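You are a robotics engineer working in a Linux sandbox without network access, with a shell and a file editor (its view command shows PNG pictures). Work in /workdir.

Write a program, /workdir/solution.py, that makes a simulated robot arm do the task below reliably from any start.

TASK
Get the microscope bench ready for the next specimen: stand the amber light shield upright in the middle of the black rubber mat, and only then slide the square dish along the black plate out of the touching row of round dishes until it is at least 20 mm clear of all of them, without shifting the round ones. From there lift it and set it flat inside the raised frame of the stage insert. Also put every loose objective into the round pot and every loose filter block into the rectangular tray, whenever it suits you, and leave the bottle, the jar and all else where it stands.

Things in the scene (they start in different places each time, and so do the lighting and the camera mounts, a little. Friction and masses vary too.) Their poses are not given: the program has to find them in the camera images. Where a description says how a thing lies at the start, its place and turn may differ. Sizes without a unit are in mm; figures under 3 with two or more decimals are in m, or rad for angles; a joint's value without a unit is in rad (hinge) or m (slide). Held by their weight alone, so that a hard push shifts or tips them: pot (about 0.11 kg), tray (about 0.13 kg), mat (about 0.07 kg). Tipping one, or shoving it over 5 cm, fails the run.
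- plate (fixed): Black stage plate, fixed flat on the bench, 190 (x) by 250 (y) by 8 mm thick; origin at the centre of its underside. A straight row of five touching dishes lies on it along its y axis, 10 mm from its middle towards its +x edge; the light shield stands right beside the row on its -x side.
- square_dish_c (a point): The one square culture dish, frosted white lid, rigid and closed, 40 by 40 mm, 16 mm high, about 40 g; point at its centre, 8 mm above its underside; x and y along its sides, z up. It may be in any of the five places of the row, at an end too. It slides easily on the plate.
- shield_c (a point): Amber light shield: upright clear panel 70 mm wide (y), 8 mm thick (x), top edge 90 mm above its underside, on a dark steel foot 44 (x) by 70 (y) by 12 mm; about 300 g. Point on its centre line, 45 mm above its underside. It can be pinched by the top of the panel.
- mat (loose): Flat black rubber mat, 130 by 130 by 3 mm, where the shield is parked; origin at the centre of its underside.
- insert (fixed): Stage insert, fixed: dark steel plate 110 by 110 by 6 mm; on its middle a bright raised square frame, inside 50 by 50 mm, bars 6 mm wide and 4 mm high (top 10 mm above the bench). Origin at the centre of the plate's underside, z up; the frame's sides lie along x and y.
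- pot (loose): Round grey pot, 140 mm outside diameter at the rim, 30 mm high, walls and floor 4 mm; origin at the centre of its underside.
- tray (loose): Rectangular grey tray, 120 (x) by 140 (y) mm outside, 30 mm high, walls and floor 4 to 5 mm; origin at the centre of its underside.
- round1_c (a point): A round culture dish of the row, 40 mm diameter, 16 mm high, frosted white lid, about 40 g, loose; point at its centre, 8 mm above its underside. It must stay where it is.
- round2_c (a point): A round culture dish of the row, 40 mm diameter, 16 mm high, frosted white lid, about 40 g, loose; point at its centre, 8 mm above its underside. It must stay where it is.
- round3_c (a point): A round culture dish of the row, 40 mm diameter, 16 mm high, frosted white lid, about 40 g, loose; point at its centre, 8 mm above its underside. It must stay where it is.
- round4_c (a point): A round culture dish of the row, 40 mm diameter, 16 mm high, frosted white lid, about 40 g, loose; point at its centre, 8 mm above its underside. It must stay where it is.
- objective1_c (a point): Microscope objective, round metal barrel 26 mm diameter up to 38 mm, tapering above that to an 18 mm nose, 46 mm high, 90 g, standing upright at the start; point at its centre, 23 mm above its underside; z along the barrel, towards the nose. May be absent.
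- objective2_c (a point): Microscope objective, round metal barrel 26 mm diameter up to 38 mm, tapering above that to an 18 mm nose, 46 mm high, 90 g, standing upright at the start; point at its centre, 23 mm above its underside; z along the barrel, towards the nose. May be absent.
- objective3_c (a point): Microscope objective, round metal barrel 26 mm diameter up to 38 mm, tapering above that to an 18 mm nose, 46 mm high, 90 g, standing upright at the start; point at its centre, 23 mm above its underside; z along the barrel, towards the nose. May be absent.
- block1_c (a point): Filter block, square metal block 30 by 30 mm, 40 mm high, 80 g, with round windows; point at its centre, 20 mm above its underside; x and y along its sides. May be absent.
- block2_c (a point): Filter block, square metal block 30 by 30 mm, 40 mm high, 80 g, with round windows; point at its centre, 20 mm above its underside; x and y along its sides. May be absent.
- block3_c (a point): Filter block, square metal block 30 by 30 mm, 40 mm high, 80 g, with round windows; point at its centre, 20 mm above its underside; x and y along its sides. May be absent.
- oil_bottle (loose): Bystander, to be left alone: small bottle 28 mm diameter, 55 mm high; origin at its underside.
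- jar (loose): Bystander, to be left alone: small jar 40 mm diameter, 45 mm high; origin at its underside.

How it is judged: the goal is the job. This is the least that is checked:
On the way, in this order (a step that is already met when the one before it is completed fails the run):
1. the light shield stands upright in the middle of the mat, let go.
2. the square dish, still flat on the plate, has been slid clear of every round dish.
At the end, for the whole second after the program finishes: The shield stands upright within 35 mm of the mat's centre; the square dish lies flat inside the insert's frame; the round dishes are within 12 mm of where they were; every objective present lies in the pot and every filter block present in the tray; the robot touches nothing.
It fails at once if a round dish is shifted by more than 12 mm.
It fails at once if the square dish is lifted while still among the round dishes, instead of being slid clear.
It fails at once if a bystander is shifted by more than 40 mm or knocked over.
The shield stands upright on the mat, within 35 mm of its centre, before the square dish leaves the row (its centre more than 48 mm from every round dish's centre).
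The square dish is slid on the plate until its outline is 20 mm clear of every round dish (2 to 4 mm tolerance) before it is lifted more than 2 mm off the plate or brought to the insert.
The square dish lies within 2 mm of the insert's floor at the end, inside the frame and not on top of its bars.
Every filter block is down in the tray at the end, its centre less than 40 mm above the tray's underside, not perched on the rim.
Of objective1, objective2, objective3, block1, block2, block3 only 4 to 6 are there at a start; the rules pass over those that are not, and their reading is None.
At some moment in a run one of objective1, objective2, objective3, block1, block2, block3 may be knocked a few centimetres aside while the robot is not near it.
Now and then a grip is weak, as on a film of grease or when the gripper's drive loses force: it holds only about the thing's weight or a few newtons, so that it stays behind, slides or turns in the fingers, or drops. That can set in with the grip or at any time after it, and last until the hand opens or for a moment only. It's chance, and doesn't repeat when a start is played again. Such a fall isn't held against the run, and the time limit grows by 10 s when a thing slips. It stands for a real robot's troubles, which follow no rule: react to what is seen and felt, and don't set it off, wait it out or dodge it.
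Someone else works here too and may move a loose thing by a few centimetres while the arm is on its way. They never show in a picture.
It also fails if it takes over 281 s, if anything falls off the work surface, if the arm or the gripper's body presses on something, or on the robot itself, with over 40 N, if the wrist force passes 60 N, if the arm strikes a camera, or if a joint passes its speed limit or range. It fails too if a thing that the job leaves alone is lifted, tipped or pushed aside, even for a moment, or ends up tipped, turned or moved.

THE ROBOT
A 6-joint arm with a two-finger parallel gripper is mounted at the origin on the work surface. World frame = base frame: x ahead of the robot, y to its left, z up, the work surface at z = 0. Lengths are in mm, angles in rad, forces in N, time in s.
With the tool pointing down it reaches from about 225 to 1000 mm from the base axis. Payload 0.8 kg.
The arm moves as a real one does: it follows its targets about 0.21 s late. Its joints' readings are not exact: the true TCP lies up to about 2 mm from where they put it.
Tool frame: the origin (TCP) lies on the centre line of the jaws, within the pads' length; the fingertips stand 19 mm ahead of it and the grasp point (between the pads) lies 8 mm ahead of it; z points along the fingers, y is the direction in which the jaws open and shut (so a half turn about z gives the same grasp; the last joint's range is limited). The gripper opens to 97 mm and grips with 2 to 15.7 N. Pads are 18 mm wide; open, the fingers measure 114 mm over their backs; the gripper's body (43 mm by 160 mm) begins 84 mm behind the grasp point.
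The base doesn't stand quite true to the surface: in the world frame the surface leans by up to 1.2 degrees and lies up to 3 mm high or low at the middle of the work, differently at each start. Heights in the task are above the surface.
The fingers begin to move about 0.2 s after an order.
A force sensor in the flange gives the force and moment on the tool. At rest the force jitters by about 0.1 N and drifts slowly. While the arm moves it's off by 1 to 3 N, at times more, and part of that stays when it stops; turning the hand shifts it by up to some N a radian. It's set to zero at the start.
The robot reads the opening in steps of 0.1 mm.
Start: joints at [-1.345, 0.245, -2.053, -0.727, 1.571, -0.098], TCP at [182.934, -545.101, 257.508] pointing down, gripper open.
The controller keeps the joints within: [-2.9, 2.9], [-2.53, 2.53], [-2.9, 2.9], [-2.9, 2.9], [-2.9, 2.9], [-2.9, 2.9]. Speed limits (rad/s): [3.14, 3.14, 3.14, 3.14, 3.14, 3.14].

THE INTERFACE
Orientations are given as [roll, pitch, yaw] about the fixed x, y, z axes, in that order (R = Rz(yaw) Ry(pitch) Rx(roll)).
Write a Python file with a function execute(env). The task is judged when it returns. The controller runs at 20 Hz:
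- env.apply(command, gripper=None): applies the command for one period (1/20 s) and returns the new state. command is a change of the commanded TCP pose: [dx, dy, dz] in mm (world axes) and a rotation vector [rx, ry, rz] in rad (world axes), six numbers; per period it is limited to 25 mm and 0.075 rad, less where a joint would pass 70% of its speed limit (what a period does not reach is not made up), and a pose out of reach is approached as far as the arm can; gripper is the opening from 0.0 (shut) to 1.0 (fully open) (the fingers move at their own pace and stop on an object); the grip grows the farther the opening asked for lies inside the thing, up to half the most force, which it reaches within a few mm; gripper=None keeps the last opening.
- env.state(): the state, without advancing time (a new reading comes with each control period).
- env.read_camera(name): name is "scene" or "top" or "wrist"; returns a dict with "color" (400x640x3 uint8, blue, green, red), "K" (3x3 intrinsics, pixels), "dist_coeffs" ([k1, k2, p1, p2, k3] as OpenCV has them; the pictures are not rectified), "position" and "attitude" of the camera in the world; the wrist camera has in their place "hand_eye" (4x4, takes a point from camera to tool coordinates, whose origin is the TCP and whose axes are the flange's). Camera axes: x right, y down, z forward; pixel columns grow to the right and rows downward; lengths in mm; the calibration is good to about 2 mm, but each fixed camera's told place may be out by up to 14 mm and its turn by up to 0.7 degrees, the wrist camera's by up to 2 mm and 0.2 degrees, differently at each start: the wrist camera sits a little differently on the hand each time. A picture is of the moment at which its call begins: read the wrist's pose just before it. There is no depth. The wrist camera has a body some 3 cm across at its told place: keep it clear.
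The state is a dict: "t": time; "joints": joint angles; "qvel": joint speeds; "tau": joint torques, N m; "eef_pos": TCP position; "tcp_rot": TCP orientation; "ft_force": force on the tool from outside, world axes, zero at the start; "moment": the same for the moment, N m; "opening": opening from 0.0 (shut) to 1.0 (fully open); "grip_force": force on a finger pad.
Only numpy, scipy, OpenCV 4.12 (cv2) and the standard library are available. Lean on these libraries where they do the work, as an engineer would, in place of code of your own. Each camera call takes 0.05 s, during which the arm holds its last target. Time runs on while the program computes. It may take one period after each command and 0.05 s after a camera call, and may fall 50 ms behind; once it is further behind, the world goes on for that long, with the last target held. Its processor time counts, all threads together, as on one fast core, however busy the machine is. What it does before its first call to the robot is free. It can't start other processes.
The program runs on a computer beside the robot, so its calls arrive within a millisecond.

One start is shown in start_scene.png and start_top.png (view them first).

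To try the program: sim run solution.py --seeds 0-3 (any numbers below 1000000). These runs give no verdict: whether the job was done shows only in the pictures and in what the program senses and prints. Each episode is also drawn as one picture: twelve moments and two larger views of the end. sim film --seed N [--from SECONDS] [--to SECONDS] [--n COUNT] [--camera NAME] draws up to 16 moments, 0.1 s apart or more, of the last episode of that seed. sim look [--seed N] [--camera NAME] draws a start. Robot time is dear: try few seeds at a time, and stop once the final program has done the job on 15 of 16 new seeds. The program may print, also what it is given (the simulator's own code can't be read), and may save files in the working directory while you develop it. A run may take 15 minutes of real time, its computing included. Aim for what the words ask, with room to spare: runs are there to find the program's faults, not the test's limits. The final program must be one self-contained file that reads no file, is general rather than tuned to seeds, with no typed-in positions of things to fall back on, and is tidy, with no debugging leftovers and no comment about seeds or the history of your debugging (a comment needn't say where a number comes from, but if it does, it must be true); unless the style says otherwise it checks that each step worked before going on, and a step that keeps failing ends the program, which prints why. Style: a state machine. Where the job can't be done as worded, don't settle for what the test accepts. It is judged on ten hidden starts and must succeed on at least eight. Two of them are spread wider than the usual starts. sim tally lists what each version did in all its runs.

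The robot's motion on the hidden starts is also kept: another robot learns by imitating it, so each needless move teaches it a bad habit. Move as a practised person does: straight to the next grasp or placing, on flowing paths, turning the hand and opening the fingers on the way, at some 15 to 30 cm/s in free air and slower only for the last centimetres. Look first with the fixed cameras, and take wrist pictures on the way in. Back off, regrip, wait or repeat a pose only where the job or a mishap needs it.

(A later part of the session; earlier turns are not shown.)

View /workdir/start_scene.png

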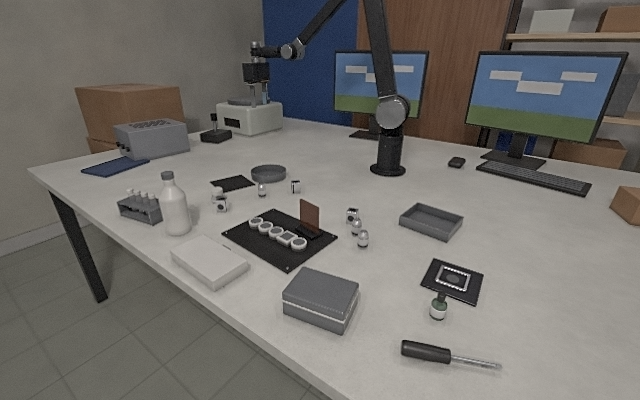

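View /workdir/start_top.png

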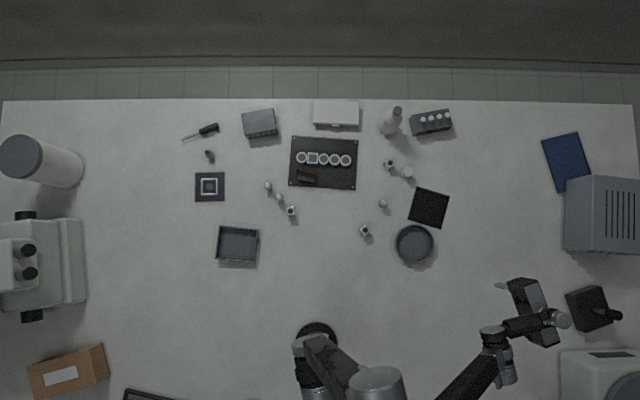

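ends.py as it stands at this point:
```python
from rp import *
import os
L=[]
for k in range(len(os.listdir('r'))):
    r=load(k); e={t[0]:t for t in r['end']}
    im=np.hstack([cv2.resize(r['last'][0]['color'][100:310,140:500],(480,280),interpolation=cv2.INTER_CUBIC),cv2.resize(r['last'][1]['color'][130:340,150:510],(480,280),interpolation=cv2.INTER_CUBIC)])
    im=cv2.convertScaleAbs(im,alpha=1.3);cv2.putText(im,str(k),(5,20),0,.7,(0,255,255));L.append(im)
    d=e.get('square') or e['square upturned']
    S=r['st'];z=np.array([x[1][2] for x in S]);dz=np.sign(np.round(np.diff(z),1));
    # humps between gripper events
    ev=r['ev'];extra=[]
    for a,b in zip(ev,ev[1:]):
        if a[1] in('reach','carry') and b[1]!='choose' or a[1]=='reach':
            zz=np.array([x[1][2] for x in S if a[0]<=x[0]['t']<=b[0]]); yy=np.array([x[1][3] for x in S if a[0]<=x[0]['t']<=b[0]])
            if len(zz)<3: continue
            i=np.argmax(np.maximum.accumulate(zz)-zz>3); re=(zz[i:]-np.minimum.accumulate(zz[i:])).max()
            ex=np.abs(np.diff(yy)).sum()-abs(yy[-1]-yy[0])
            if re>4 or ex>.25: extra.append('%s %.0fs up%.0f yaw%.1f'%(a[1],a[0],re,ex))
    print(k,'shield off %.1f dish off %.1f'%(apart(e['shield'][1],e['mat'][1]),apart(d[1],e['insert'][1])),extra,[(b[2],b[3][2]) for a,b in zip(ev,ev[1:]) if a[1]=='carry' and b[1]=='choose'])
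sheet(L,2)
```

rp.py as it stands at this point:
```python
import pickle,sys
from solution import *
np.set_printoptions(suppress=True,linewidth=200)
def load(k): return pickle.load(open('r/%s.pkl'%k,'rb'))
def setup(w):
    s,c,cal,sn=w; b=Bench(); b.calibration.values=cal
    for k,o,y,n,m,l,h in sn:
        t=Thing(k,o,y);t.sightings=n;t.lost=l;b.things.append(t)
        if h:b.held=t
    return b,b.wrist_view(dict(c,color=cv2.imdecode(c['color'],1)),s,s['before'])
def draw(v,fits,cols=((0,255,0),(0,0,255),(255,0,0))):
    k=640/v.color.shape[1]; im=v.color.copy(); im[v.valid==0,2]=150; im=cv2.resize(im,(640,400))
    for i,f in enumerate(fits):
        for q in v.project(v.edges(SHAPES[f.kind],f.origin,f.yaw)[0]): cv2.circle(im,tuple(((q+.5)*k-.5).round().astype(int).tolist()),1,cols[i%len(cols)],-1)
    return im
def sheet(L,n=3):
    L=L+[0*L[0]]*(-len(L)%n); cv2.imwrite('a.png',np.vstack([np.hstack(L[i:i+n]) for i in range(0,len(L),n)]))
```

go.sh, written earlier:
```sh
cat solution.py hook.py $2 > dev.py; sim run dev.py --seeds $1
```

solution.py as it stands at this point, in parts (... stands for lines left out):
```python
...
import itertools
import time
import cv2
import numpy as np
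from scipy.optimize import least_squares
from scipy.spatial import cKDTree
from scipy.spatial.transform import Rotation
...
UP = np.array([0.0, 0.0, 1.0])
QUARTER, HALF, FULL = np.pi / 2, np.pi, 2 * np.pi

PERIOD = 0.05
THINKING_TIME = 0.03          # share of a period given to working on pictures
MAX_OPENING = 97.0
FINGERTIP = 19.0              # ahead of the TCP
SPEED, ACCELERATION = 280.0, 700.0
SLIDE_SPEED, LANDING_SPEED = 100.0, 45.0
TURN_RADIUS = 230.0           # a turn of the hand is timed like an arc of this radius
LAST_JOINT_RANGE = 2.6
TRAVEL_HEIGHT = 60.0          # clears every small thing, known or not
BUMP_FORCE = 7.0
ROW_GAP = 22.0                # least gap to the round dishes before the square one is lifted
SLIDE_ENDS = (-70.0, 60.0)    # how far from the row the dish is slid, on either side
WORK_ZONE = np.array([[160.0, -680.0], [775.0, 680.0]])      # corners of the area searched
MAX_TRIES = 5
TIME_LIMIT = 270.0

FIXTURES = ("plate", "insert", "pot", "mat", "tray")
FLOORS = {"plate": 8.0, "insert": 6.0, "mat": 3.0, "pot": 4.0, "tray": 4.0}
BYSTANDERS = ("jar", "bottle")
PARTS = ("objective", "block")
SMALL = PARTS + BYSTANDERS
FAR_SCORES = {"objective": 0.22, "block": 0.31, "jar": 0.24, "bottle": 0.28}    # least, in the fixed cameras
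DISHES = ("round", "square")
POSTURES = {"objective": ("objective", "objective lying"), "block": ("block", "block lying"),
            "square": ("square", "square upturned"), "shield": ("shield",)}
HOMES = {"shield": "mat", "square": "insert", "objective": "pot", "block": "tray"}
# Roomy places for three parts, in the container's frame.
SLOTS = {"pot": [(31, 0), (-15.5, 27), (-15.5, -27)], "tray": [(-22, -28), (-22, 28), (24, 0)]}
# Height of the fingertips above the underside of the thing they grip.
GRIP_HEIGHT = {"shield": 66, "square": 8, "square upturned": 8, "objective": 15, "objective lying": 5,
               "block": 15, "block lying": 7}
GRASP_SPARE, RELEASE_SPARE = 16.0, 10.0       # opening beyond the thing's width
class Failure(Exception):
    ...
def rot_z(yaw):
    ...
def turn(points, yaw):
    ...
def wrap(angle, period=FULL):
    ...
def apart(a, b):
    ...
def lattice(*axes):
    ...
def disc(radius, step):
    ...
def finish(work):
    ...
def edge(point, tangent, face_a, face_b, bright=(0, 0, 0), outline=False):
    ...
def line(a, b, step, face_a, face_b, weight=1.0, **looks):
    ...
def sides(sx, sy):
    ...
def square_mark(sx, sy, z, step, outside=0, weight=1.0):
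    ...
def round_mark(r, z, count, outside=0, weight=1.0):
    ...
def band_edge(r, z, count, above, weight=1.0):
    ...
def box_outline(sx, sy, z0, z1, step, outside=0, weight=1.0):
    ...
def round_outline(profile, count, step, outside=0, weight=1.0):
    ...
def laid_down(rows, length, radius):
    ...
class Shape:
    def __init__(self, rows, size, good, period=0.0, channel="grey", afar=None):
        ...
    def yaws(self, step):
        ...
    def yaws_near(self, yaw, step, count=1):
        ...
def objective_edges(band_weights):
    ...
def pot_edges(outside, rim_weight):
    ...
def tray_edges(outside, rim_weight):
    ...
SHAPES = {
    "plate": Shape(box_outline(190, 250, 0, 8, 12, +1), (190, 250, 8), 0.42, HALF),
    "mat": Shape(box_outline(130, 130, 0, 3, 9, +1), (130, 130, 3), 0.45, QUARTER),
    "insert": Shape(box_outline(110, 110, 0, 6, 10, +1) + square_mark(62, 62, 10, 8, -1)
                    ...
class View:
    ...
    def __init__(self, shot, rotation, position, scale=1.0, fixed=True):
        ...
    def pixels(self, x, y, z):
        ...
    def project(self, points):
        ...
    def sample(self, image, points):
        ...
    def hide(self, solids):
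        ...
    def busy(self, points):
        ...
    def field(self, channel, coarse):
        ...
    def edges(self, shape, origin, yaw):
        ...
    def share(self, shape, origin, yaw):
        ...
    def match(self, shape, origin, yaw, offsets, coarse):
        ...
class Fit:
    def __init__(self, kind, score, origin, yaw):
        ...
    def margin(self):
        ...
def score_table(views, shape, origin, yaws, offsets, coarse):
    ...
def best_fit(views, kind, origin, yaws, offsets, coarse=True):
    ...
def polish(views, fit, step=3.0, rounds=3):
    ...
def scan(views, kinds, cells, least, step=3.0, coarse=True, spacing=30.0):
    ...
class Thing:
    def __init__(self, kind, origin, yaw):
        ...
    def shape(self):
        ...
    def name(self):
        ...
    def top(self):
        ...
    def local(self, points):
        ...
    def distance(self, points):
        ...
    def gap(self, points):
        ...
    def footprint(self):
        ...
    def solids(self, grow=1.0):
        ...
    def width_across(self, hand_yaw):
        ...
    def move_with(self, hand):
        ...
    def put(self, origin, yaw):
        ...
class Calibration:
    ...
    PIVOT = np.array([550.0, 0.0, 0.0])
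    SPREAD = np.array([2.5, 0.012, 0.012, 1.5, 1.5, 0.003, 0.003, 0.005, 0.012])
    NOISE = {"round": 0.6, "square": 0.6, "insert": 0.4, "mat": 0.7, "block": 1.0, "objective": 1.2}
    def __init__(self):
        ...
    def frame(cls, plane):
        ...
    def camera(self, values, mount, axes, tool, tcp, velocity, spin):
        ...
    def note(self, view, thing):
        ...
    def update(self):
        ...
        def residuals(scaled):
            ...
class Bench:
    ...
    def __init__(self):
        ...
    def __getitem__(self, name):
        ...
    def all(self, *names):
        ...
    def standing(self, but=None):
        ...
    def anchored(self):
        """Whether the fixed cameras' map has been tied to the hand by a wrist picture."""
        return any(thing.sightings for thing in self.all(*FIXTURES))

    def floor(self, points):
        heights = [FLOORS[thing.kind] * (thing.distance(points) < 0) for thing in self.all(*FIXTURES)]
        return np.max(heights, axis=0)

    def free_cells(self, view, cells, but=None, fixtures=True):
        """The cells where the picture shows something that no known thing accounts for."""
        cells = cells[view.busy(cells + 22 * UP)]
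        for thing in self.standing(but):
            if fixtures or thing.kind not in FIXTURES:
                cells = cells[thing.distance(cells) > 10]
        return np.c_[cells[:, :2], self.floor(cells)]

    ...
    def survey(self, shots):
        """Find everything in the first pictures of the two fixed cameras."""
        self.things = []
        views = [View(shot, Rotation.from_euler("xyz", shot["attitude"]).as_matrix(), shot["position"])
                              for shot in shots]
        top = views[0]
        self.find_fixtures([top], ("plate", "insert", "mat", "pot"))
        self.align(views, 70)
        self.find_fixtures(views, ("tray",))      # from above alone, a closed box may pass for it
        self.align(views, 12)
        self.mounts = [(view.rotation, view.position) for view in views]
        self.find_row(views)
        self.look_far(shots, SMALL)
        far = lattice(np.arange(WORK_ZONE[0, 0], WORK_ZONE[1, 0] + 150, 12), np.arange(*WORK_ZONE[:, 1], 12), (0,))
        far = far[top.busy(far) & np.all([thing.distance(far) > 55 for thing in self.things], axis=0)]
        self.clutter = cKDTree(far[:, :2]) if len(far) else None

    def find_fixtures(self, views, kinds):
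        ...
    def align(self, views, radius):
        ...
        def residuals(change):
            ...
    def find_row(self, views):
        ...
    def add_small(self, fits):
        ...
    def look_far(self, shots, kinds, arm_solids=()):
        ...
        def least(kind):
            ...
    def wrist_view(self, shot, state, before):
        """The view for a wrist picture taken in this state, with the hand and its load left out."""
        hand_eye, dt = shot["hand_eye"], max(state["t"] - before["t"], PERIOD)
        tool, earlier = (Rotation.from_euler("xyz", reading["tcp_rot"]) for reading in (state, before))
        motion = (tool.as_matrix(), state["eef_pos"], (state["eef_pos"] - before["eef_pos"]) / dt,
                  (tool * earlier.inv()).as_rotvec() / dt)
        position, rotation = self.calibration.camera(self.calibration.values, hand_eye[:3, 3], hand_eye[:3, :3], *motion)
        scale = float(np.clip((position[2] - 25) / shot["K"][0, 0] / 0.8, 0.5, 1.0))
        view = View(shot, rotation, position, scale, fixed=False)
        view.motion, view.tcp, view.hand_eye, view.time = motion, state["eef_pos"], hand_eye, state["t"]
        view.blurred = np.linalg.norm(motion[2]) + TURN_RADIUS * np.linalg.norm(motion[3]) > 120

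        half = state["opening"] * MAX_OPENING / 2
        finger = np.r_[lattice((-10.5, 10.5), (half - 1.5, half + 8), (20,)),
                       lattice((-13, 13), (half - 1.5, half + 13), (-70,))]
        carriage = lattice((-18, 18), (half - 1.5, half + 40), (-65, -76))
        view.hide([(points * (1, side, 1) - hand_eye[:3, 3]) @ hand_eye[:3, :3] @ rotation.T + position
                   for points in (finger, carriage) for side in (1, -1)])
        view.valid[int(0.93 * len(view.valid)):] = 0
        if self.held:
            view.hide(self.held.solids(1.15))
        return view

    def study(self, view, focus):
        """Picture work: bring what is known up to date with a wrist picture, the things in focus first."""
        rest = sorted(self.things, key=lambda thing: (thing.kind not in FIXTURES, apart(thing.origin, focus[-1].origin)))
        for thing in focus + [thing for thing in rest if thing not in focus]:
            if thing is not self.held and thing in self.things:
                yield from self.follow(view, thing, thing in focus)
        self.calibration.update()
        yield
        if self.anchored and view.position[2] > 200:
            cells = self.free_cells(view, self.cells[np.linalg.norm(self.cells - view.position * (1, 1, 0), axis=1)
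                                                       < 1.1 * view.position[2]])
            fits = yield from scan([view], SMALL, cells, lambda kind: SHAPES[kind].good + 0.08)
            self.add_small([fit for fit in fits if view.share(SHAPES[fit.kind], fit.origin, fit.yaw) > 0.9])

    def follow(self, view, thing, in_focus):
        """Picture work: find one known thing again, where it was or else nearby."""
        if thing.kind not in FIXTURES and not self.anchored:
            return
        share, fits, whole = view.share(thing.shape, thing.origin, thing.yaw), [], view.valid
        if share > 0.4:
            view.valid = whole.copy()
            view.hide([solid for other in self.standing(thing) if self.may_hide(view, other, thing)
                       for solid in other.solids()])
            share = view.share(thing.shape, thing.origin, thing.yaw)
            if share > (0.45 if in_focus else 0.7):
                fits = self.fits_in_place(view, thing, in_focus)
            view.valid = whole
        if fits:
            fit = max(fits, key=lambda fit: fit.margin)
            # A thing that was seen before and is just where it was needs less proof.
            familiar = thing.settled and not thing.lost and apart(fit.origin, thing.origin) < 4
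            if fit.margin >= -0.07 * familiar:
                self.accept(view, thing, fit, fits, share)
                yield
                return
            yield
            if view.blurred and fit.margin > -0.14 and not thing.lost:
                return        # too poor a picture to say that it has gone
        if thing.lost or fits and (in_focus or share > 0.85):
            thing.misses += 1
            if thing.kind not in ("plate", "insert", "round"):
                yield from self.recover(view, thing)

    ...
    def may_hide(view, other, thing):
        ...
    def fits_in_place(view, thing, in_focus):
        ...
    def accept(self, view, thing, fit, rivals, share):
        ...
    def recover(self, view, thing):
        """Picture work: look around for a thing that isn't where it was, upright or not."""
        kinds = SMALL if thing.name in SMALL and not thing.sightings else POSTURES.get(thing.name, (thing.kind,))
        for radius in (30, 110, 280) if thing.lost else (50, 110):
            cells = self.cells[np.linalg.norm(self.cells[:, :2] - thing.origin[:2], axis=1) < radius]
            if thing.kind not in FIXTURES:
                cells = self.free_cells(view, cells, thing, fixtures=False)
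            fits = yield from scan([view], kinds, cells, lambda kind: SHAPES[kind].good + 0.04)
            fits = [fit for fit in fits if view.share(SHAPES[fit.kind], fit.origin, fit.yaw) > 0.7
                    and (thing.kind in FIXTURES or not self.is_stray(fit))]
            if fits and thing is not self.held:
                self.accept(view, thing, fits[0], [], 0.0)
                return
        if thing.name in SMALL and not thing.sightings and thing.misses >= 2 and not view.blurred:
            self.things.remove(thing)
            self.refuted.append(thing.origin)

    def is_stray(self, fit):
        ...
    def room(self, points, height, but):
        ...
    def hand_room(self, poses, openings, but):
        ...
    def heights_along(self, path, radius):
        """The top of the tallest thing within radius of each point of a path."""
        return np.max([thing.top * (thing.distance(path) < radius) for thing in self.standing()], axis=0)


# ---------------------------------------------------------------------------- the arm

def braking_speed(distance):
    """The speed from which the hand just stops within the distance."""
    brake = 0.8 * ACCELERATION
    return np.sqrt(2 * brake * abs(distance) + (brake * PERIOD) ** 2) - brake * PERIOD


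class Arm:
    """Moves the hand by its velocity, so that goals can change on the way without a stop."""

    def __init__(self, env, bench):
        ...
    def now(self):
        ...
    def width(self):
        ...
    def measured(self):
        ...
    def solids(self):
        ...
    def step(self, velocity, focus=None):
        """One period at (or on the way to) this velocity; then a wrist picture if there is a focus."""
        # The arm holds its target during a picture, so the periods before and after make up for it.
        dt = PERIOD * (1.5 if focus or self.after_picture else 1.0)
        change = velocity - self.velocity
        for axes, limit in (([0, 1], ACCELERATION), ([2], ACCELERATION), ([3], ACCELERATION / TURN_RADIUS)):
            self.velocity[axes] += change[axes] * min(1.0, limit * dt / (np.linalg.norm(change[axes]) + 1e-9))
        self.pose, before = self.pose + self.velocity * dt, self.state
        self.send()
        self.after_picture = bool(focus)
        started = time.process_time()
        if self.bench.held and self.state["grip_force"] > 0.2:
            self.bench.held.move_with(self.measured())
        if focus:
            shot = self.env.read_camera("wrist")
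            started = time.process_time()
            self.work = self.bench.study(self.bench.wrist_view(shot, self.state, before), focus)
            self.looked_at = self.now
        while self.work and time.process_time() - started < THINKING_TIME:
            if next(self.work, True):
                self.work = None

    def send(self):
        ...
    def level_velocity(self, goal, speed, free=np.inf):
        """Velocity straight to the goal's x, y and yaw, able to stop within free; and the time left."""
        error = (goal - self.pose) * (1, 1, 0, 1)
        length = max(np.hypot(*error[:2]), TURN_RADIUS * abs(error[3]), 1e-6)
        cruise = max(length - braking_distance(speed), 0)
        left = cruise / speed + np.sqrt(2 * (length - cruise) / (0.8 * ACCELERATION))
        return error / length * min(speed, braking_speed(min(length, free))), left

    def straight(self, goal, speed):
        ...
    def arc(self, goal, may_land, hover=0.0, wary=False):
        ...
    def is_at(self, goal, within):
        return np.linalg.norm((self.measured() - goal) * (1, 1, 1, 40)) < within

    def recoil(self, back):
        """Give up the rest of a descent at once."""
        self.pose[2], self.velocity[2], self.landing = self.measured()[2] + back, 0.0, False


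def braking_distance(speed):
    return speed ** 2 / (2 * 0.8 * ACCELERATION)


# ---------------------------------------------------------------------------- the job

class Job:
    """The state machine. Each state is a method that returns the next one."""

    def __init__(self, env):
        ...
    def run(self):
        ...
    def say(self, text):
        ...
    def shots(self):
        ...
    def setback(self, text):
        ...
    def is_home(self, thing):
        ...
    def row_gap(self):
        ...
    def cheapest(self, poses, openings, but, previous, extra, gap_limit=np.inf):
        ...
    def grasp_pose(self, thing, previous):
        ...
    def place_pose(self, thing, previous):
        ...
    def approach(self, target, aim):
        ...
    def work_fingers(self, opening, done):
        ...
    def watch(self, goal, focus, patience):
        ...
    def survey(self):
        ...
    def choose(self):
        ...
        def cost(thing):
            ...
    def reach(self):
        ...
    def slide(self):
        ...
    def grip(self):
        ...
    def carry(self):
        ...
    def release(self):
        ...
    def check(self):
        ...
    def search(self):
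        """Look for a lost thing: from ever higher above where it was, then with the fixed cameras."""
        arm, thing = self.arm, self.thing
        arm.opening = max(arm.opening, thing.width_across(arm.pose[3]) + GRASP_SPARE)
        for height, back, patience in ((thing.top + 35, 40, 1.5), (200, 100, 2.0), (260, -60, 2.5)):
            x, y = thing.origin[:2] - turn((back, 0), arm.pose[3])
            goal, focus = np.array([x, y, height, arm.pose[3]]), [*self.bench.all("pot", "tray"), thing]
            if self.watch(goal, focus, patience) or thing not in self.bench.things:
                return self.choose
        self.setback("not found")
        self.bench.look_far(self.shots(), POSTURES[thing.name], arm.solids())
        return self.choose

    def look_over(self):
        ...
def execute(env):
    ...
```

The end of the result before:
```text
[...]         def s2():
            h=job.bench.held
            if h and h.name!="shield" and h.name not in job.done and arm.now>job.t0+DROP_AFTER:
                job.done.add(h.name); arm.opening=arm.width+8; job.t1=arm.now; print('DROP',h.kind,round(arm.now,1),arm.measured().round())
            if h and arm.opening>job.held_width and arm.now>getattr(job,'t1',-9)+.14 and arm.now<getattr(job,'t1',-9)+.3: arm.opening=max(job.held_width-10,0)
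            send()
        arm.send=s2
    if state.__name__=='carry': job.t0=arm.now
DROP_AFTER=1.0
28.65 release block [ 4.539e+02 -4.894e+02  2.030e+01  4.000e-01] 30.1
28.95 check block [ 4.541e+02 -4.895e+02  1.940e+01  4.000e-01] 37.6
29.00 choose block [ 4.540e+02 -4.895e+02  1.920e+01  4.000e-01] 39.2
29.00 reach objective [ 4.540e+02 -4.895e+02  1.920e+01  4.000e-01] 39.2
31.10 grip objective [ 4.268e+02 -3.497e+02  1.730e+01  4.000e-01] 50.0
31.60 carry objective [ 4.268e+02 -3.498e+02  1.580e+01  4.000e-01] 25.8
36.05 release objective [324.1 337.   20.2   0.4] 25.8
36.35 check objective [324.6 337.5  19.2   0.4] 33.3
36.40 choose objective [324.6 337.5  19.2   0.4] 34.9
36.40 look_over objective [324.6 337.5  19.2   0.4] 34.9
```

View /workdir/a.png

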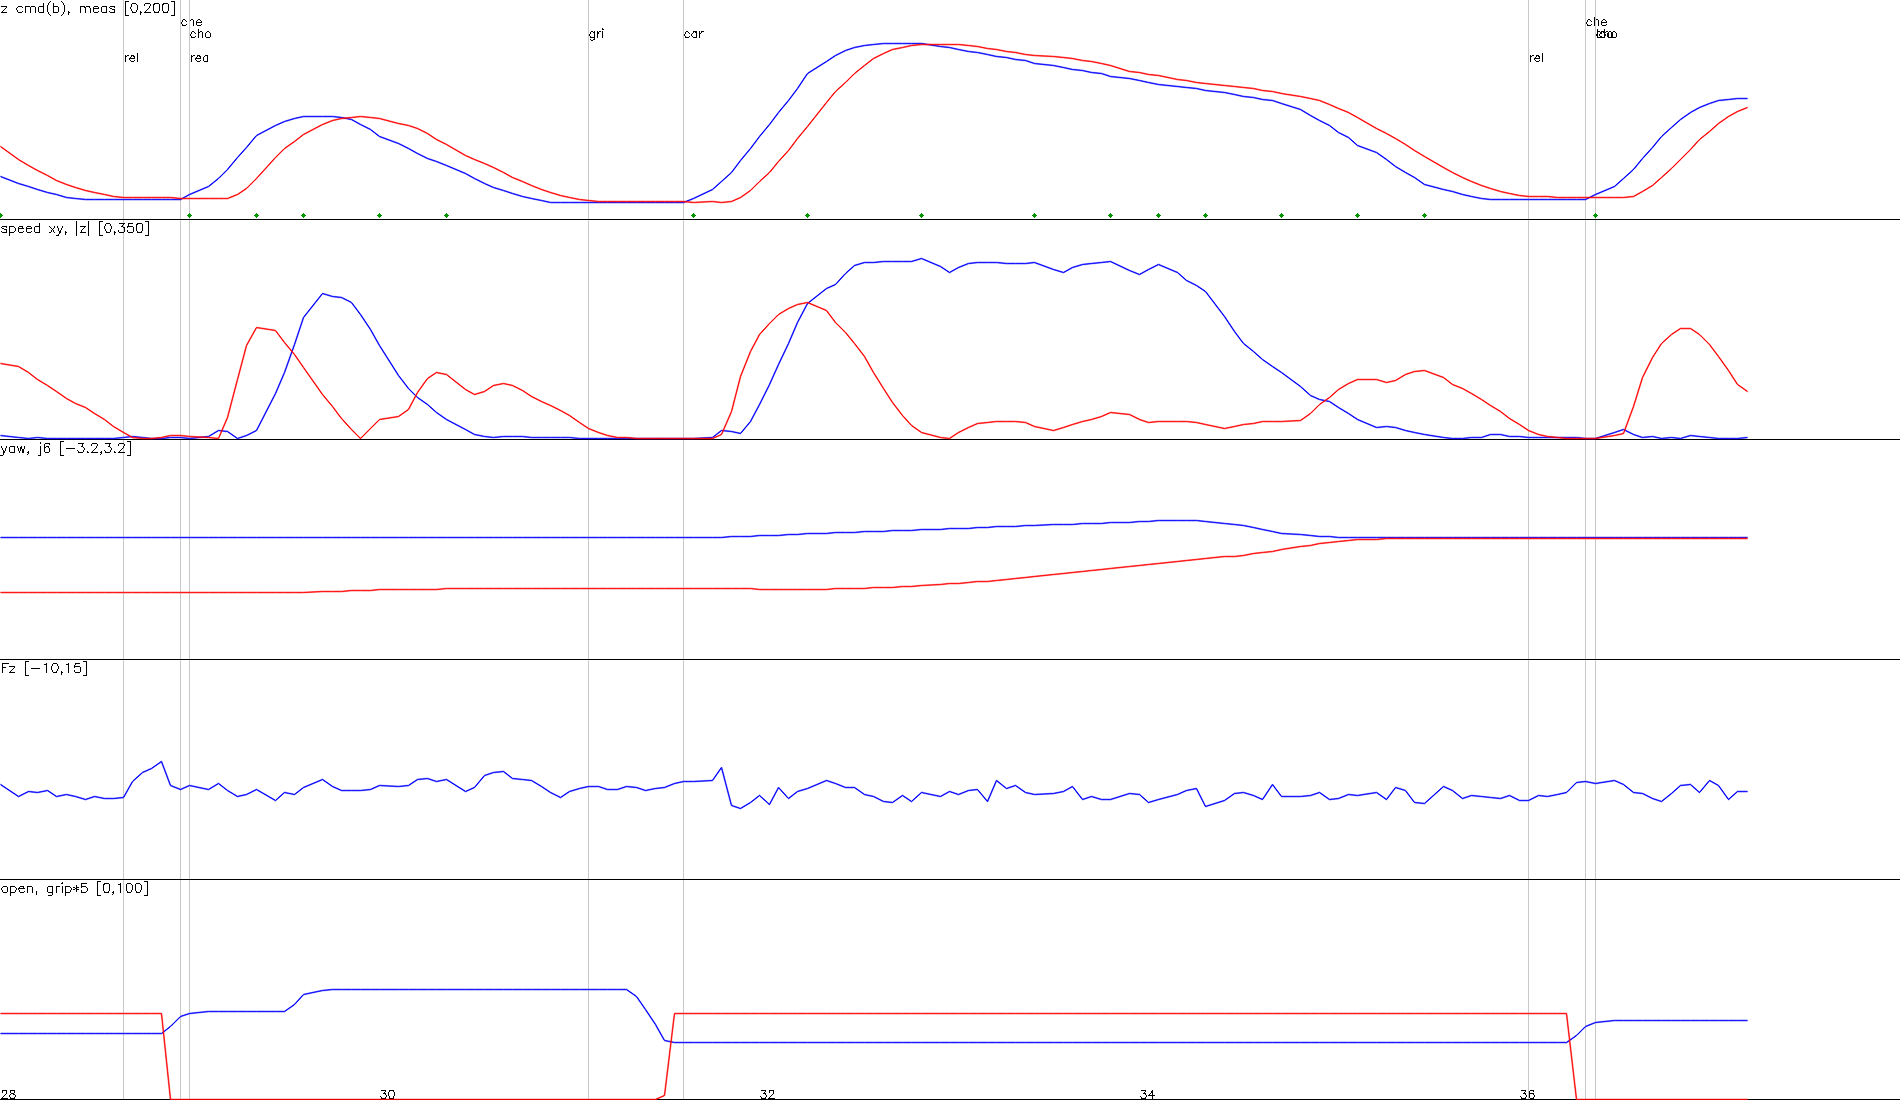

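```bash
cd /workdir && python3 - <<'E'
s=open('solution.py').read()
def rep(a,b):
    global s
    assert s.count(a)==1,(a,s.count(a)); s=s.replace(a,b)
rep('''            if view.blurred and fit.margin > -0.14 and not thing.lost:
                return        # too poor a picture to say that it has gone
        if thing.lost or fits and (in_focus or share > 0.85):
            thing.misses += 1
            if thing.kind not in ("plate", "insert", "round"):
                yield from self.recover(view, thing)
''','''        # A blurred or shaded thing scores poorly, but better than the bare bench.
        trace = any(fit.score > BARE_SCORE for fit in fits)
        if thing.lost or fits and (in_focus or share > 0.85) and not (trace and view.blurred):
            thing.misses += 1
            if thing.kind not in ("plate", "insert", "round"):
                yield from self.recover(view, thing)
            if thing.misses >= 2 and fits and not (trace or view.blurred):
                self.doubt(thing)

    def doubt(self, thing):
        """Strike out a small thing that only the fixed cameras have ever shown."""
        if thing.name in SMALL and not thing.sightings and thing in self.things:
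            self.things.remove(thing)
            self.refuted.append(thing.origin)
''')
rep('''        if thing.name in SMALL and not thing.sightings and thing.misses >= 2 and not view.blurred:
            self.things.remove(thing)
            self.refuted.append(thing.origin)
''','')
rep('''        self.setback("not found")
''','''        self.setback("not found")
        self.bench.doubt(thing)
''')
rep('''DISHES = (''','''BARE_SCORE = 0.19                                                               # most, on the bare bench
DISHES = (''')
# tidy
rep('''def braking_distance(speed):
    return speed ** 2 / (2 * 0.8 * ACCELERATION)


''','')
rep('''def braking_speed(distance):
    """The speed from which the hand just stops within the distance."""
    brake = 0.8 * ACCELERATION
    return np.sqrt(2 * brake * abs(distance) + (brake * PERIOD) ** 2) - brake * PERIOD
''','''def braking_speed(distance):
    """The speed from which the hand just stops within the distance."""
    return np.sqrt(2 * BRAKING * abs(distance) + (BRAKING * PERIOD) ** 2) - BRAKING * PERIOD
''')
rep('''        cruise = max(length - braking_distance(speed), 0)
        left = cruise / speed + np.sqrt(2 * (length - cruise) / (0.8 * ACCELERATION))
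''','''        cruise = max(length - speed ** 2 / (2 * BRAKING), 0)
        left = cruise / speed + np.sqrt(2 * (length - cruise) / BRAKING)
''')
rep("SPEED, ACCELERATION = 280.0, 700.0","SPEED, ACCELERATION, BRAKING = 280.0, 700.0, 560.0")
rep('''        started = time.process_time()
        if self.bench.held and self.state["grip_force"] > 0.2:
            self.bench.held.move_with(self.measured())
        if focus:
            shot = self.env.read_camera("wrist")
            started = time.process_time()
''','''        if self.bench.held and self.state["grip_force"] > 0.2:
            self.bench.held.move_with(self.measured())
        shot = self.env.read_camera("wrist") if focus else None
        started = time.process_time()
        if focus:
''')
rep('''                              for shot in shots]''','''                 for shot in shots]''')
rep('''        position, rotation = self.calibration.camera(self.calibration.values, hand_eye[:3, 3], hand_eye[:3, :3], *motion)
''','''        position, rotation = self.calibration.camera(self.calibration.values, hand_eye[:3, 3], hand_eye[:3, :3],
                                                     *motion)
''')
rep('''        rest = sorted(self.things, key=lambda thing: (thing.kind not in FIXTURES, apart(thing.origin, focus[-1].origin)))
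''','''        centre = focus[-1].origin
        rest = sorted(self.things, key=lambda thing: (thing.kind not in FIXTURES, apart(thing.origin, centre)))
''')
rep('''            cells = self.free_cells(view, self.cells[np.linalg.norm(self.cells - view.position * (1, 1, 0), axis=1)
                                                       < 1.1 * view.position[2]])
''','''            cells = self.free_cells(view, self.cells_near(view.position, 1.1 * view.position[2]))
''')
rep('''            cells = self.cells[np.linalg.norm(self.cells[:, :2] - thing.origin[:2], axis=1) < radius]
''','''            cells = self.cells_near(thing.origin, radius)
''')
rep('''    def free_cells(self''','''    def cells_near(self, point, radius):
        return self.cells[np.linalg.norm(self.cells[:, :2] - point[:2], axis=1) < radius]

    def free_cells(self''')
open('solution.py','w').write(s)
E
awk 'length>120{print FILENAME": "FNR}' solution.py; rm -f r/*; sh go.sh 28,29,33,34 2>&1 | tail -70
```

```text
seed 28: ran (46.18 s, 2.33 s of it while the program computed)
  peaks (forces smoothed over 0.04 s; joint_speed as a share of its limit): {'wrist_N': 16.61, 'joint_speed': 0.4}; upsets: ['objective3 knocked at 31.0 s']
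  printed:
       1.9 s  found block, jar, objective, objective, objective, bottle
       8.4 s  shield: placed (mat)
      15.4 s  square: placed (insert)
      21.4 s  objective: placed (pot)
      28.6 s  objective: placed (pot)
      35.7 s  block: placed (tray)
      43.3 s  objective: placed (pot)
      44.1 s  done
    cal [ 2.05  0.6   0.13 -0.38  2.18  0.07 -0.26 -0.32 -0.21]
    [('block', 28), ('jar', 2), ('objective', 16), ('objective', 9), ('objective', 16), ('bottle', 5)]
    rec 0
seed 29: ran (57.09 s, 2.14 s of it while the program computed)
  peaks (forces smoothed over 0.04 s; joint_speed as a share of its limit): {'wrist_N': 17.89, 'joint_speed': 0.47}; upsets: ['block1 knocked at 23.6 s']
  printed:
       1.8 s  found block, bottle, block, objective, objective, block, jar
       6.5 s  shield: dropped
      11.7 s  shield: placed (mat)
      18.6 s  square: placed (insert)
      25.5 s  block: placed (tray)
      31.0 s  objective: placed (pot)
      32.7 s  block: not seen
      38.3 s  block: placed (tray)
      45.9 s  block: placed (tray)
      54.3 s  objective: placed (pot)
      55.1 s  done
    cal [ 0.57  0.13 -1.15  1.39  1.48  0.08 -0.14 -0.16 10.24]
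    [('jar', 4), ('bottle', 13), ('block', 36), ('objective', 26), ('objective', 19), ('block', 25), ('jar', 7), ('block', 17)]
    rec 2
seed 33: ran (63.87 s, 2.17 s of it while the program computed)
  peaks (forces smoothed over 0.04 s; joint_speed as a share of its limit): {'wrist_N': 13.66, 'joint_speed': 0.52}; upsets: ['mat was moved 18 mm at 3.4 s', 'objective1 knocked at 58.9 s']
  printed:
       2.1 s  found block, block, objective, objective, bottle, jar, objective
      10.5 s  shield: placed (mat)
      18.5 s  square: placed (insert)
      24.8 s  objective: placed (pot)
      30.7 s  block: placed (tray)
      35.7 s  objective: placed (pot)
      42.0 s  objective: placed (pot)
      46.0 s  block: dropped
      52.5 s  block: placed (tray)
      61.5 s  block: placed (tray)
      62.4 s  done
    cal [-2.86 -0.76 -0.3  -1.63  0.86 -0.01 -0.14 -0.48  6.06]
    [('block', 32), ('block', 41), ('objective', 25), ('objective', 30), ('bottle', 17), ('block', 26), ('objective', 26)]
    rec 3
seed 34: ran (52.54 s, 2.19 s of it while the program computed)
  peaks (forces smoothed over 0.04 s; joint_speed as a share of its limit): {'wrist_N': 9.44, 'joint_speed': 0.44}
  printed:
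       1.8 s  found block, bottle, block, block, objective, jar
       9.2 s  shield: placed (mat)
      16.6 s  square: placed (insert)
      23.7 s  block: placed (tray)
      29.6 s  block: placed (tray)
      35.7 s  objective: placed (pot)
      42.3 s  objective: placed (pot)
      49.7 s  block: placed (tray)
      50.5 s  done
    cal [-3.58 -0.3   0.27  1.29  2.02  0.06 -0.14 -0.26 -0.02]
    [('block', 14), ('bottle', 7), ('block', 23), ('block', 14), ('objective', 14), ('jar', 4), ('objective', 34)]
    rec 1
seed 28 drawn, picture: /workdir/pics/film_71_28.png
seed 29 drawn, picture: /workdir/pics/film_71_29.png
seed 33 drawn, picture: /workdir/pics/film_71_33.png
seed 34 drawn, picture: /workdir/pics/film_71_34.png
4 run
```

```bash
cd /workdir && python3 ends.py; python3 - <<'E'
from rp import *
for k in (2,3,1):
    r=load(k)
    print(k,[(t[0],t[1].round()[:2].tolist()) for t in r['w'][0][3] if t[0] in SMALL]);print([(t[0],t[1].round()[:2].tolist()) for t in r['end'] if t[0] in SMALL])
    prev=None
    for w in r['w']:
        cur=[t[0] for t in w[3] if t[0].split()[0] in SMALL]
        if cur!=prev: print(' ',round(w[0]['t'],1),[(t[0],t[1].round()[:2].tolist(),t[3]) for t in w[3] if t[0].split()[0] in SMALL])
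        prev=cur
E
```

View /workdir/a.png

```text
0 shield off 3.7 dish off 0.6 ['reach 15s up6 yaw0.0', 'carry 38s up0 yaw1.0'] []
1 shield off 3.1 dish off 1.5 [] []
2 shield off 1.9 dish off 3.6 [] [('shield', np.float64(110.5))]
3 shield off 1.1 dish off 0.7 [] [('block', np.float64(51.5))]
2 [('block', [576.0, 350.0]), ('bottle', [663.0, 378.0]), ('block', [637.0, -216.0]), ('objective', [581.0, -182.0]), ('objective', [422.0, 188.0]), ('block', [470.0, -128.0]), ('jar', [677.0, -354.0])]
[('jar', [648.0, 139.0]), ('bottle', [660.0, 376.0]), ('block', [368.0, 292.0]), ('objective', [403.0, 457.0]), ('objective', [449.0, 485.0]), ('block', [326.0, 321.0]), ('jar', [670.0, -360.0]), ('block', [372.0, 347.0])]
  1.8 [('block', [576.0, 350.0], 0), ('bottle', [663.0, 378.0], 0), ('block', [637.0, -216.0], 0), ('objective', [581.0, -182.0], 0), ('objective', [422.0, 188.0], 0), ('block', [470.0, -128.0], 0), ('jar', [677.0, -354.0], 0)]
  32.0 [('block', [578.0, 347.0], 0), ('bottle', [666.0, 375.0], 0), ('block', [369.0, 292.0], 23), ('objective', [574.0, -188.0], 15), ('objective', [450.0, 486.0], 9), ('block', [464.0, -132.0], 20), ('jar', [673.0, -360.0], 6), ('block', [568.0, 316.0], 0)]
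  33.2 [('jar', [664.0, 153.0], 1), ('bottle', [659.0, 378.0], 3), ('block', [369.0, 292.0], 23), ('objective', [574.0, -188.0], 15), ('objective', [451.0, 486.0], 11), ('block', [464.0, -132.0], 20), ('jar', [673.0, -360.0], 6), ('block', [568.0, 317.0], 2)]
3 [('block', [412.0, -121.0]), ('block', [442.0, 106.0]), ('objective', [478.0, -16.0]), ('objective', [642.0, -216.0]), ('bottle', [675.0, 304.0]), ('jar', [427.0, -223.0]), ('objective', [596.0, 281.0])]
[('block', [591.0, 423.0]), ('block', [549.0, 385.0]), ('objective', [391.0, 287.0]), ('objective', [407.0, 230.0]), ('bottle', [674.0, 306.0]), ('block', [539.0, 441.0]), ('objective', [453.0, 257.0])]
  2.2 [('block', [412.0, -121.0], 0), ('block', [442.0, 106.0], 0), ('objective', [478.0, -16.0], 0), ('objective', [642.0, -216.0], 0), ('bottle', [675.0, 304.0], 0), ('jar', [427.0, -223.0], 0), ('objective', [596.0, 281.0], 0)]
  4.0 [('block', [420.0, -124.0], 0), ('block', [450.0, 103.0], 0), ('objective', [485.0, -18.0], 0), ('objective', [649.0, -219.0], 0), ('bottle', [682.0, 301.0], 0), ('block', [436.0, -226.0], 1), ('objective', [603.0, 278.0], 0)]
1 [('block', [609.0, -272.0]), ('bottle', [627.0, 335.0]), ('block', [618.0, 181.0]), ('block', [454.0, 121.0]), ('objective', [693.0, -162.0]), ('jar', [638.0, -408.0])]
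[('block', [380.0, -399.0]), ('bottle', [631.0, 335.0]), ('block', [427.0, -428.0]), ('block', [378.0, -455.0]), ('objective', [361.0, -183.0]), ('jar', [636.0, -404.0]), ('objective', [362.0, -237.0])]
  1.8 [('block', [609.0, -272.0], 0), ('bottle', [627.0, 335.0], 0), ('block', [618.0, 181.0], 0), ('block', [454.0, 121.0], 0), ('objective', [693.0, -162.0], 0), ('jar', [638.0, -408.0], 0)]
  4.0 [('block', [608.0, -269.0], 2), ('bottle', [625.0, 337.0], 0), ('block', [616.0, 182.0], 0), ('block', [452.0, 123.0], 0), ('objective', [691.0, -163.0], 1), ('jar', [636.0, -407.0], 0), ('objective', [438.0, -57.0], 0)]
```

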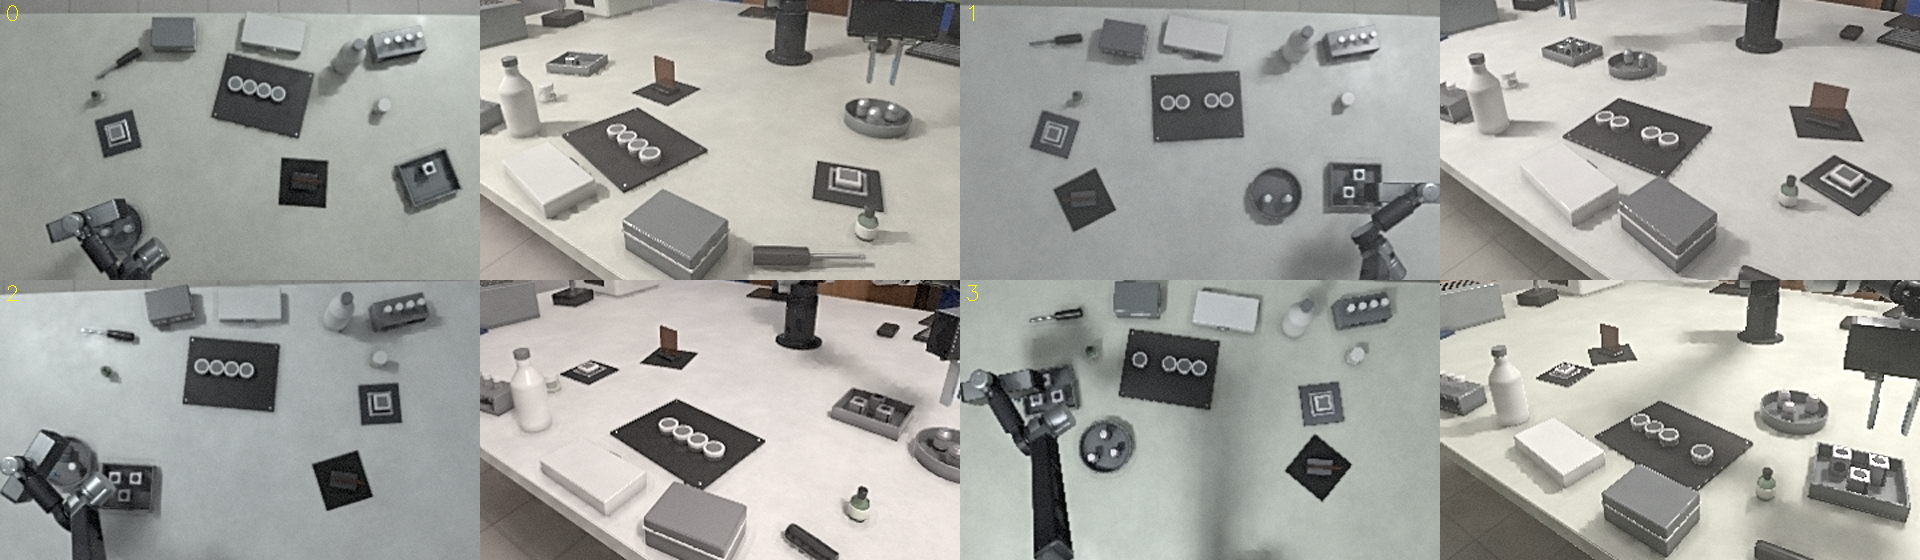

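```bash
cd /workdir && cp r/1.pkl keep/s34.pkl; cp r/3.pkl keep/s33.pkl; cat > t21.py <<'E'
from rp import *
L=[]
for k,p in ((1,(440,-58,0)),(3,(427,-223,0))):
    r=load(k); b=Bench(); sh=r['fixed'][:2]; b.survey(sh); p=np.array(p,float)
    views=[View(s,*m,1.4) for s,m in zip(sh,b.mounts)]
    plain=View(sh[0],*b.mounts[0]); print('busy',plain.busy(p+disc(6,3)+22*UP).mean())
    views[1].hide(b['shield'].solids())
    for kind in SMALL:
        f=polish(views,best_fit(views,kind,p,SHAPES[kind].yaws(5),disc(15,3),False)); print(k,kind,round(f.score,2),f.origin.round(),[np.round(v.match(SHAPES[kind],f.origin,f.yaw,np.zeros((1,3)),False),2).ravel() for v in views])
    for v in views:
        c=v.project(p+20*UP); L.append(cv2.resize(cv2.getRectSubPix(v.color,(80,80),tuple(c.tolist())),(400,400),interpolation=cv2.INTER_CUBIC))
sheet(L,4)
r=load(0)
j=Job.__new__(Job); j.held_width=25.8
class A: landing=False
j.arm=A; prev=None
for w in r['w']:
    if 38<w[0]['t']<43:
        b,v=setup(w); j.bench=b
        if not b.held: continue
        b.clutter=None; b.held.in_hand=(0,0,15,0)
        if prev is None: prev=np.r_[w[0]['eef_pos'],w[0]['tcp_rot'][2]]
        prev,g=j.place_pose(b.held,prev); print(round(w[0]['t'],1),prev.round(2),round(g,1),[(t.kind,t.origin.round()[:2]) for t in b.all('pot','objective')])
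E
python3 t21.py
```

View /workdir/a.png

```text
busy 1.0
1 objective 0.22 [432. -60.   0.] [array([0.17, 1.  ], dtype=float32), array([0.22, 0.78], dtype=float32)]
1 block 0.1 [454. -48.   0.] [array([0.02, 1.  ], dtype=float32), array([0.17, 0.83], dtype=float32)]
1 jar 0.13 [445. -67.   0.] [array([0.05, 1.  ], dtype=float32), array([0.2 , 0.87], dtype=float32)]
1 bottle 0.15 [426. -64.   0.] [array([0.04, 1.  ], dtype=float32), array([0.25, 0.86], dtype=float32)]
busy 1.0
3 objective 0.29 [ 427. -221.    0.] [array([0.31, 1.  ], dtype=float32), array([0.26, 1.  ], dtype=float32)]
3 block 0.39 [ 427. -224.    0.] [array([0.49, 1.  ], dtype=float32), array([0.3, 1. ], dtype=float32)]
3 jar 0.34 [ 427. -223.    0.] [array([0.34, 1.  ], dtype=float32), array([0.34, 1.  ], dtype=float32)]
3 bottle 0.22 [ 431. -222.    0.] [array([0.25, 1.  ], dtype=float32), array([0.19, 1.  ], dtype=float32)]
38.4 [277.88 310.14  18.     0.88] 10.2 [('pot', array([293., 337.])), ('objective', array([325., 337.])), ('objective', array([282., 364.])), ('objective', array([ 427., -349.]))]
39.0 [277.88 310.14  18.     0.88] 10.2 [('pot', array([293., 337.])), ('objective', array([325., 337.])), ('objective', array([282., 364.])), ('objective', array([ 420., -312.]))]
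39.6 [277.88 310.14  18.     0.88] 10.2 [('pot', array([293., 337.])), ('objective', array([325., 337.])), ('objective', array([282., 364.])), ('objective', array([ 385., -154.]))]
40.2 [277.88 310.14  18.     0.88] 10.2 [('pot', array([293., 337.])), ('objective', array([325., 337.])), ('objective', array([282., 364.])), ('objective', array([348.,  10.]))]
40.5 [277.88 310.14  18.     0.88] 10.2 [('pot', array([293., 337.])), ('objective', array([325., 337.])), ('objective', array([282., 364.])), ('objective', array([327., 106.]))]
40.8 [277.88 310.14  18.     0.88] 10.2 [('pot', array([293., 337.])), ('objective', array([325., 337.])), ('objective', array([282., 364.])), ('objective', array([306., 172.]))]
41.0 [324.88 336.14  18.     0.35] 7.8 [('pot', array([294., 336.])), ('objective', array([292., 306.])), ('objective', array([281., 364.])), ('objective', array([292., 238.]))]
41.4 [324.38 336.64  18.     0.35] 7.8 [('pot', array([293., 337.])), ('objective', array([292., 306.])), ('objective', array([281., 364.])), ('objective', array([299., 303.]))]
41.8 [324.38 337.14  18.     0.35] 7.8 [('pot', array([293., 337.])), ('objective', array([292., 306.])), ('objective', array([281., 365.])), ('objective', array([318., 330.]))]
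42.1 [324.38 337.14  18.     0.35] 7.8 [('pot', array([293., 337.])), ('objective', array([292., 306.])), ('objective', array([281., 364.])), ('objective', array([323., 336.]))]
```

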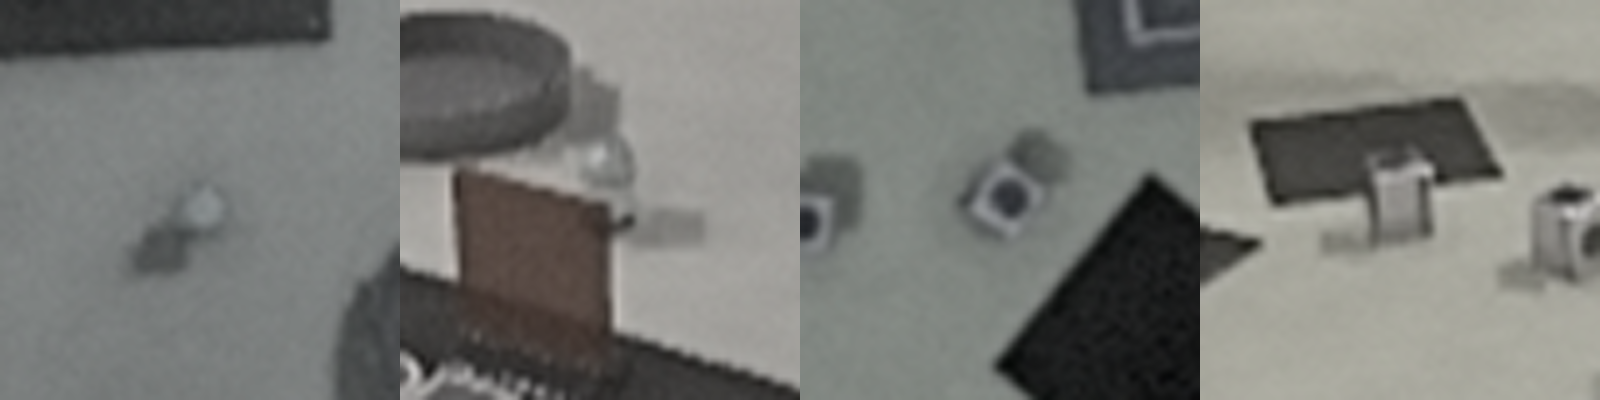

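```bash
cd /workdir && cat > t22.py <<'E'
from rp import *
import glob
F=[pickle.load(open(f,'rb')) for f in sorted(glob.glob('f/*.pkl'))]+[[d['top'],d['scene']] for d in (pickle.load(open(f'd/p{i}.pkl','rb')) for i in range(6))]
F+=[pickle.load(open(f,'rb'))['fixed'][:2] for f in sorted(glob.glob('keep/*.pkl')) if 's33' not in f]
from multiprocessing import Pool
def f(i):
    b=Bench();b.survey(F[i]); sh=F[i]
    views=[View(s,*m,1.4) for s,m in zip(sh,b.mounts)]; views[1].hide(b['shield'].solids())
    out=[]
    for t in b.all(*SMALL):
        out.append((i,t.kind,t.origin.round()[:2],[round(polish(views,best_fit(views,k,t.origin,SHAPES[k].yaws(5),disc(9,3),False)).score,2) for k in SMALL]))
    cells=b.free_cells(View(sh[0],*b.mounts[0]),b.cells)
    weak=[(i,'weak',x.origin.round()[:2],round(x.score,2)) for x in finish(scan(views,['objective'],cells,lambda k:.16,coarse=False,spacing=42.))]
    return out,weak
R=Pool(4).map(f,range(len(F)))
O=sum((r[0] for r in R),[])
for j,k in enumerate(SMALL):
    A=np.array([o[3] for o in O if o[1]==k]); print(k,len(A),np.percentile(A[:,j],[0,3,10,50]))
    for o in O:
        if o[1]==k and (max(o[3])>o[3][j] or o[3][j]<FAR_SCORES[k]+.03): print('   ',o)
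for r in R:
    if r[1]: print(r[1])
P=np.array([o[2] for o in O if o[1] in PARTS]);print(P.min(0),P.max(0))
P=np.array([o[2] for o in O if o[1] not in PARTS]);print(P.min(0),P.max(0))
E
python3 t22.py
```

```text
objective 96 [0.22   0.2485 0.3    0.35  ]
    (19, 'objective', array([ 389., -155.]), [0.37, 0.45, 0.24, 0.36])
    (22, 'objective', array([575., 352.]), [0.24, 0.18, 0.03, 0.13])
    (27, 'objective', array([663., 399.]), [0.24, 0.21, 0.09, 0.3])
    (27, 'objective', array([ 422., -120.]), [0.22, 0.16, 0.08, 0.2])
block 103 [0.36   0.3906 0.412  0.48  ]
jar 35 [0.24   0.2502 0.264  0.35  ]
    (0, 'jar', array([ 656., -356.]), [0.16, 0.11, 0.24, 0.11])
    (8, 'jar', array([ 650., -339.]), [0.21, 0.16, 0.25, 0.15])
    (10, 'jar', array([ 649., -389.]), [0.16, 0.13, 0.26, 0.13])
    (11, 'jar', array([ 612., -393.]), [0.09, 0.14, 0.26, 0.16])
    (37, 'jar', array([ 427., -223.]), [0.29, 0.39, 0.34, 0.22])
bottle 37 [0.35   0.3908 0.406  0.47  ]
[(0, 'weak', array([401., 102.]), 0.17)]
[(1, 'weak', array([ 742., -360.]), 0.18), (1, 'weak', array([ 775., -474.]), 0.17)]
[(2, 'weak', array([473.,  90.]), 0.17)]
[(4, 'weak', array([405., 126.]), 0.17), (4, 'weak', array([ 559., -289.]), 0.16)]
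[(6, 'weak', array([633., 115.]), 0.16)]
[(7, 'weak', array([627., 199.]), 0.18)]
[(12, 'weak', array([ 467., -257.]), 0.19), (12, 'weak', array([414., -34.]), 0.19), (12, 'weak', array([ 769., -355.]), 0.17)]
[(13, 'weak', array([586., 375.]), 0.17), (13, 'weak', array([ 521., -354.]), 0.16)]
[(17, 'weak', array([ 622., -218.]), 0.19), (17, 'weak', array([ 504., -150.]), 0.17)]
[(20, 'weak', array([ 486., -149.]), 0.23), (20, 'weak', array([ 652., -247.]), 0.18)]
[(21, 'weak', array([ 765., -379.]), 0.17), (21, 'weak', array([466., -35.]), 0.17), (21, 'weak', array([ 561., -154.]), 0.16)]
[(22, 'weak', array([ 467., -212.]), 0.21), (22, 'weak', array([468., 137.]), 0.17), (22, 'weak', array([ 758., -357.]), 0.17)]
[(23, 'weak', array([ 659., -176.]), 0.18), (23, 'weak', array([ 584., -318.]), 0.17), (23, 'weak', array([ 632., -377.]), 0.16)]
[(25, 'weak', array([458., -85.]), 0.2)]
[(28, 'weak', array([572., 349.]), 0.19), (28, 'weak', array([ 517., -154.]), 0.17)]
[(29, 'weak', array([413., 118.]), 0.18), (29, 'weak', array([ 763., -367.]), 0.16)]
[(34, 'weak', array([451., -83.]), 0.21), (34, 'weak', array([ 674., -407.]), 0.16)]
[(35, 'weak', array([434., -88.]), 0.18), (35, 'weak', array([ 611., -219.]), 0.16)]
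[(37, 'weak', array([463.,  85.]), 0.18), (37, 'weak', array([ 758., -371.]), 0.17), (37, 'weak', array([498., -34.]), 0.17)]
[(38, 'weak', array([432., -60.]), 0.22)]
[ 389. -343.] [708. 399.]
[ 427. -432.] [773. 511.]
```

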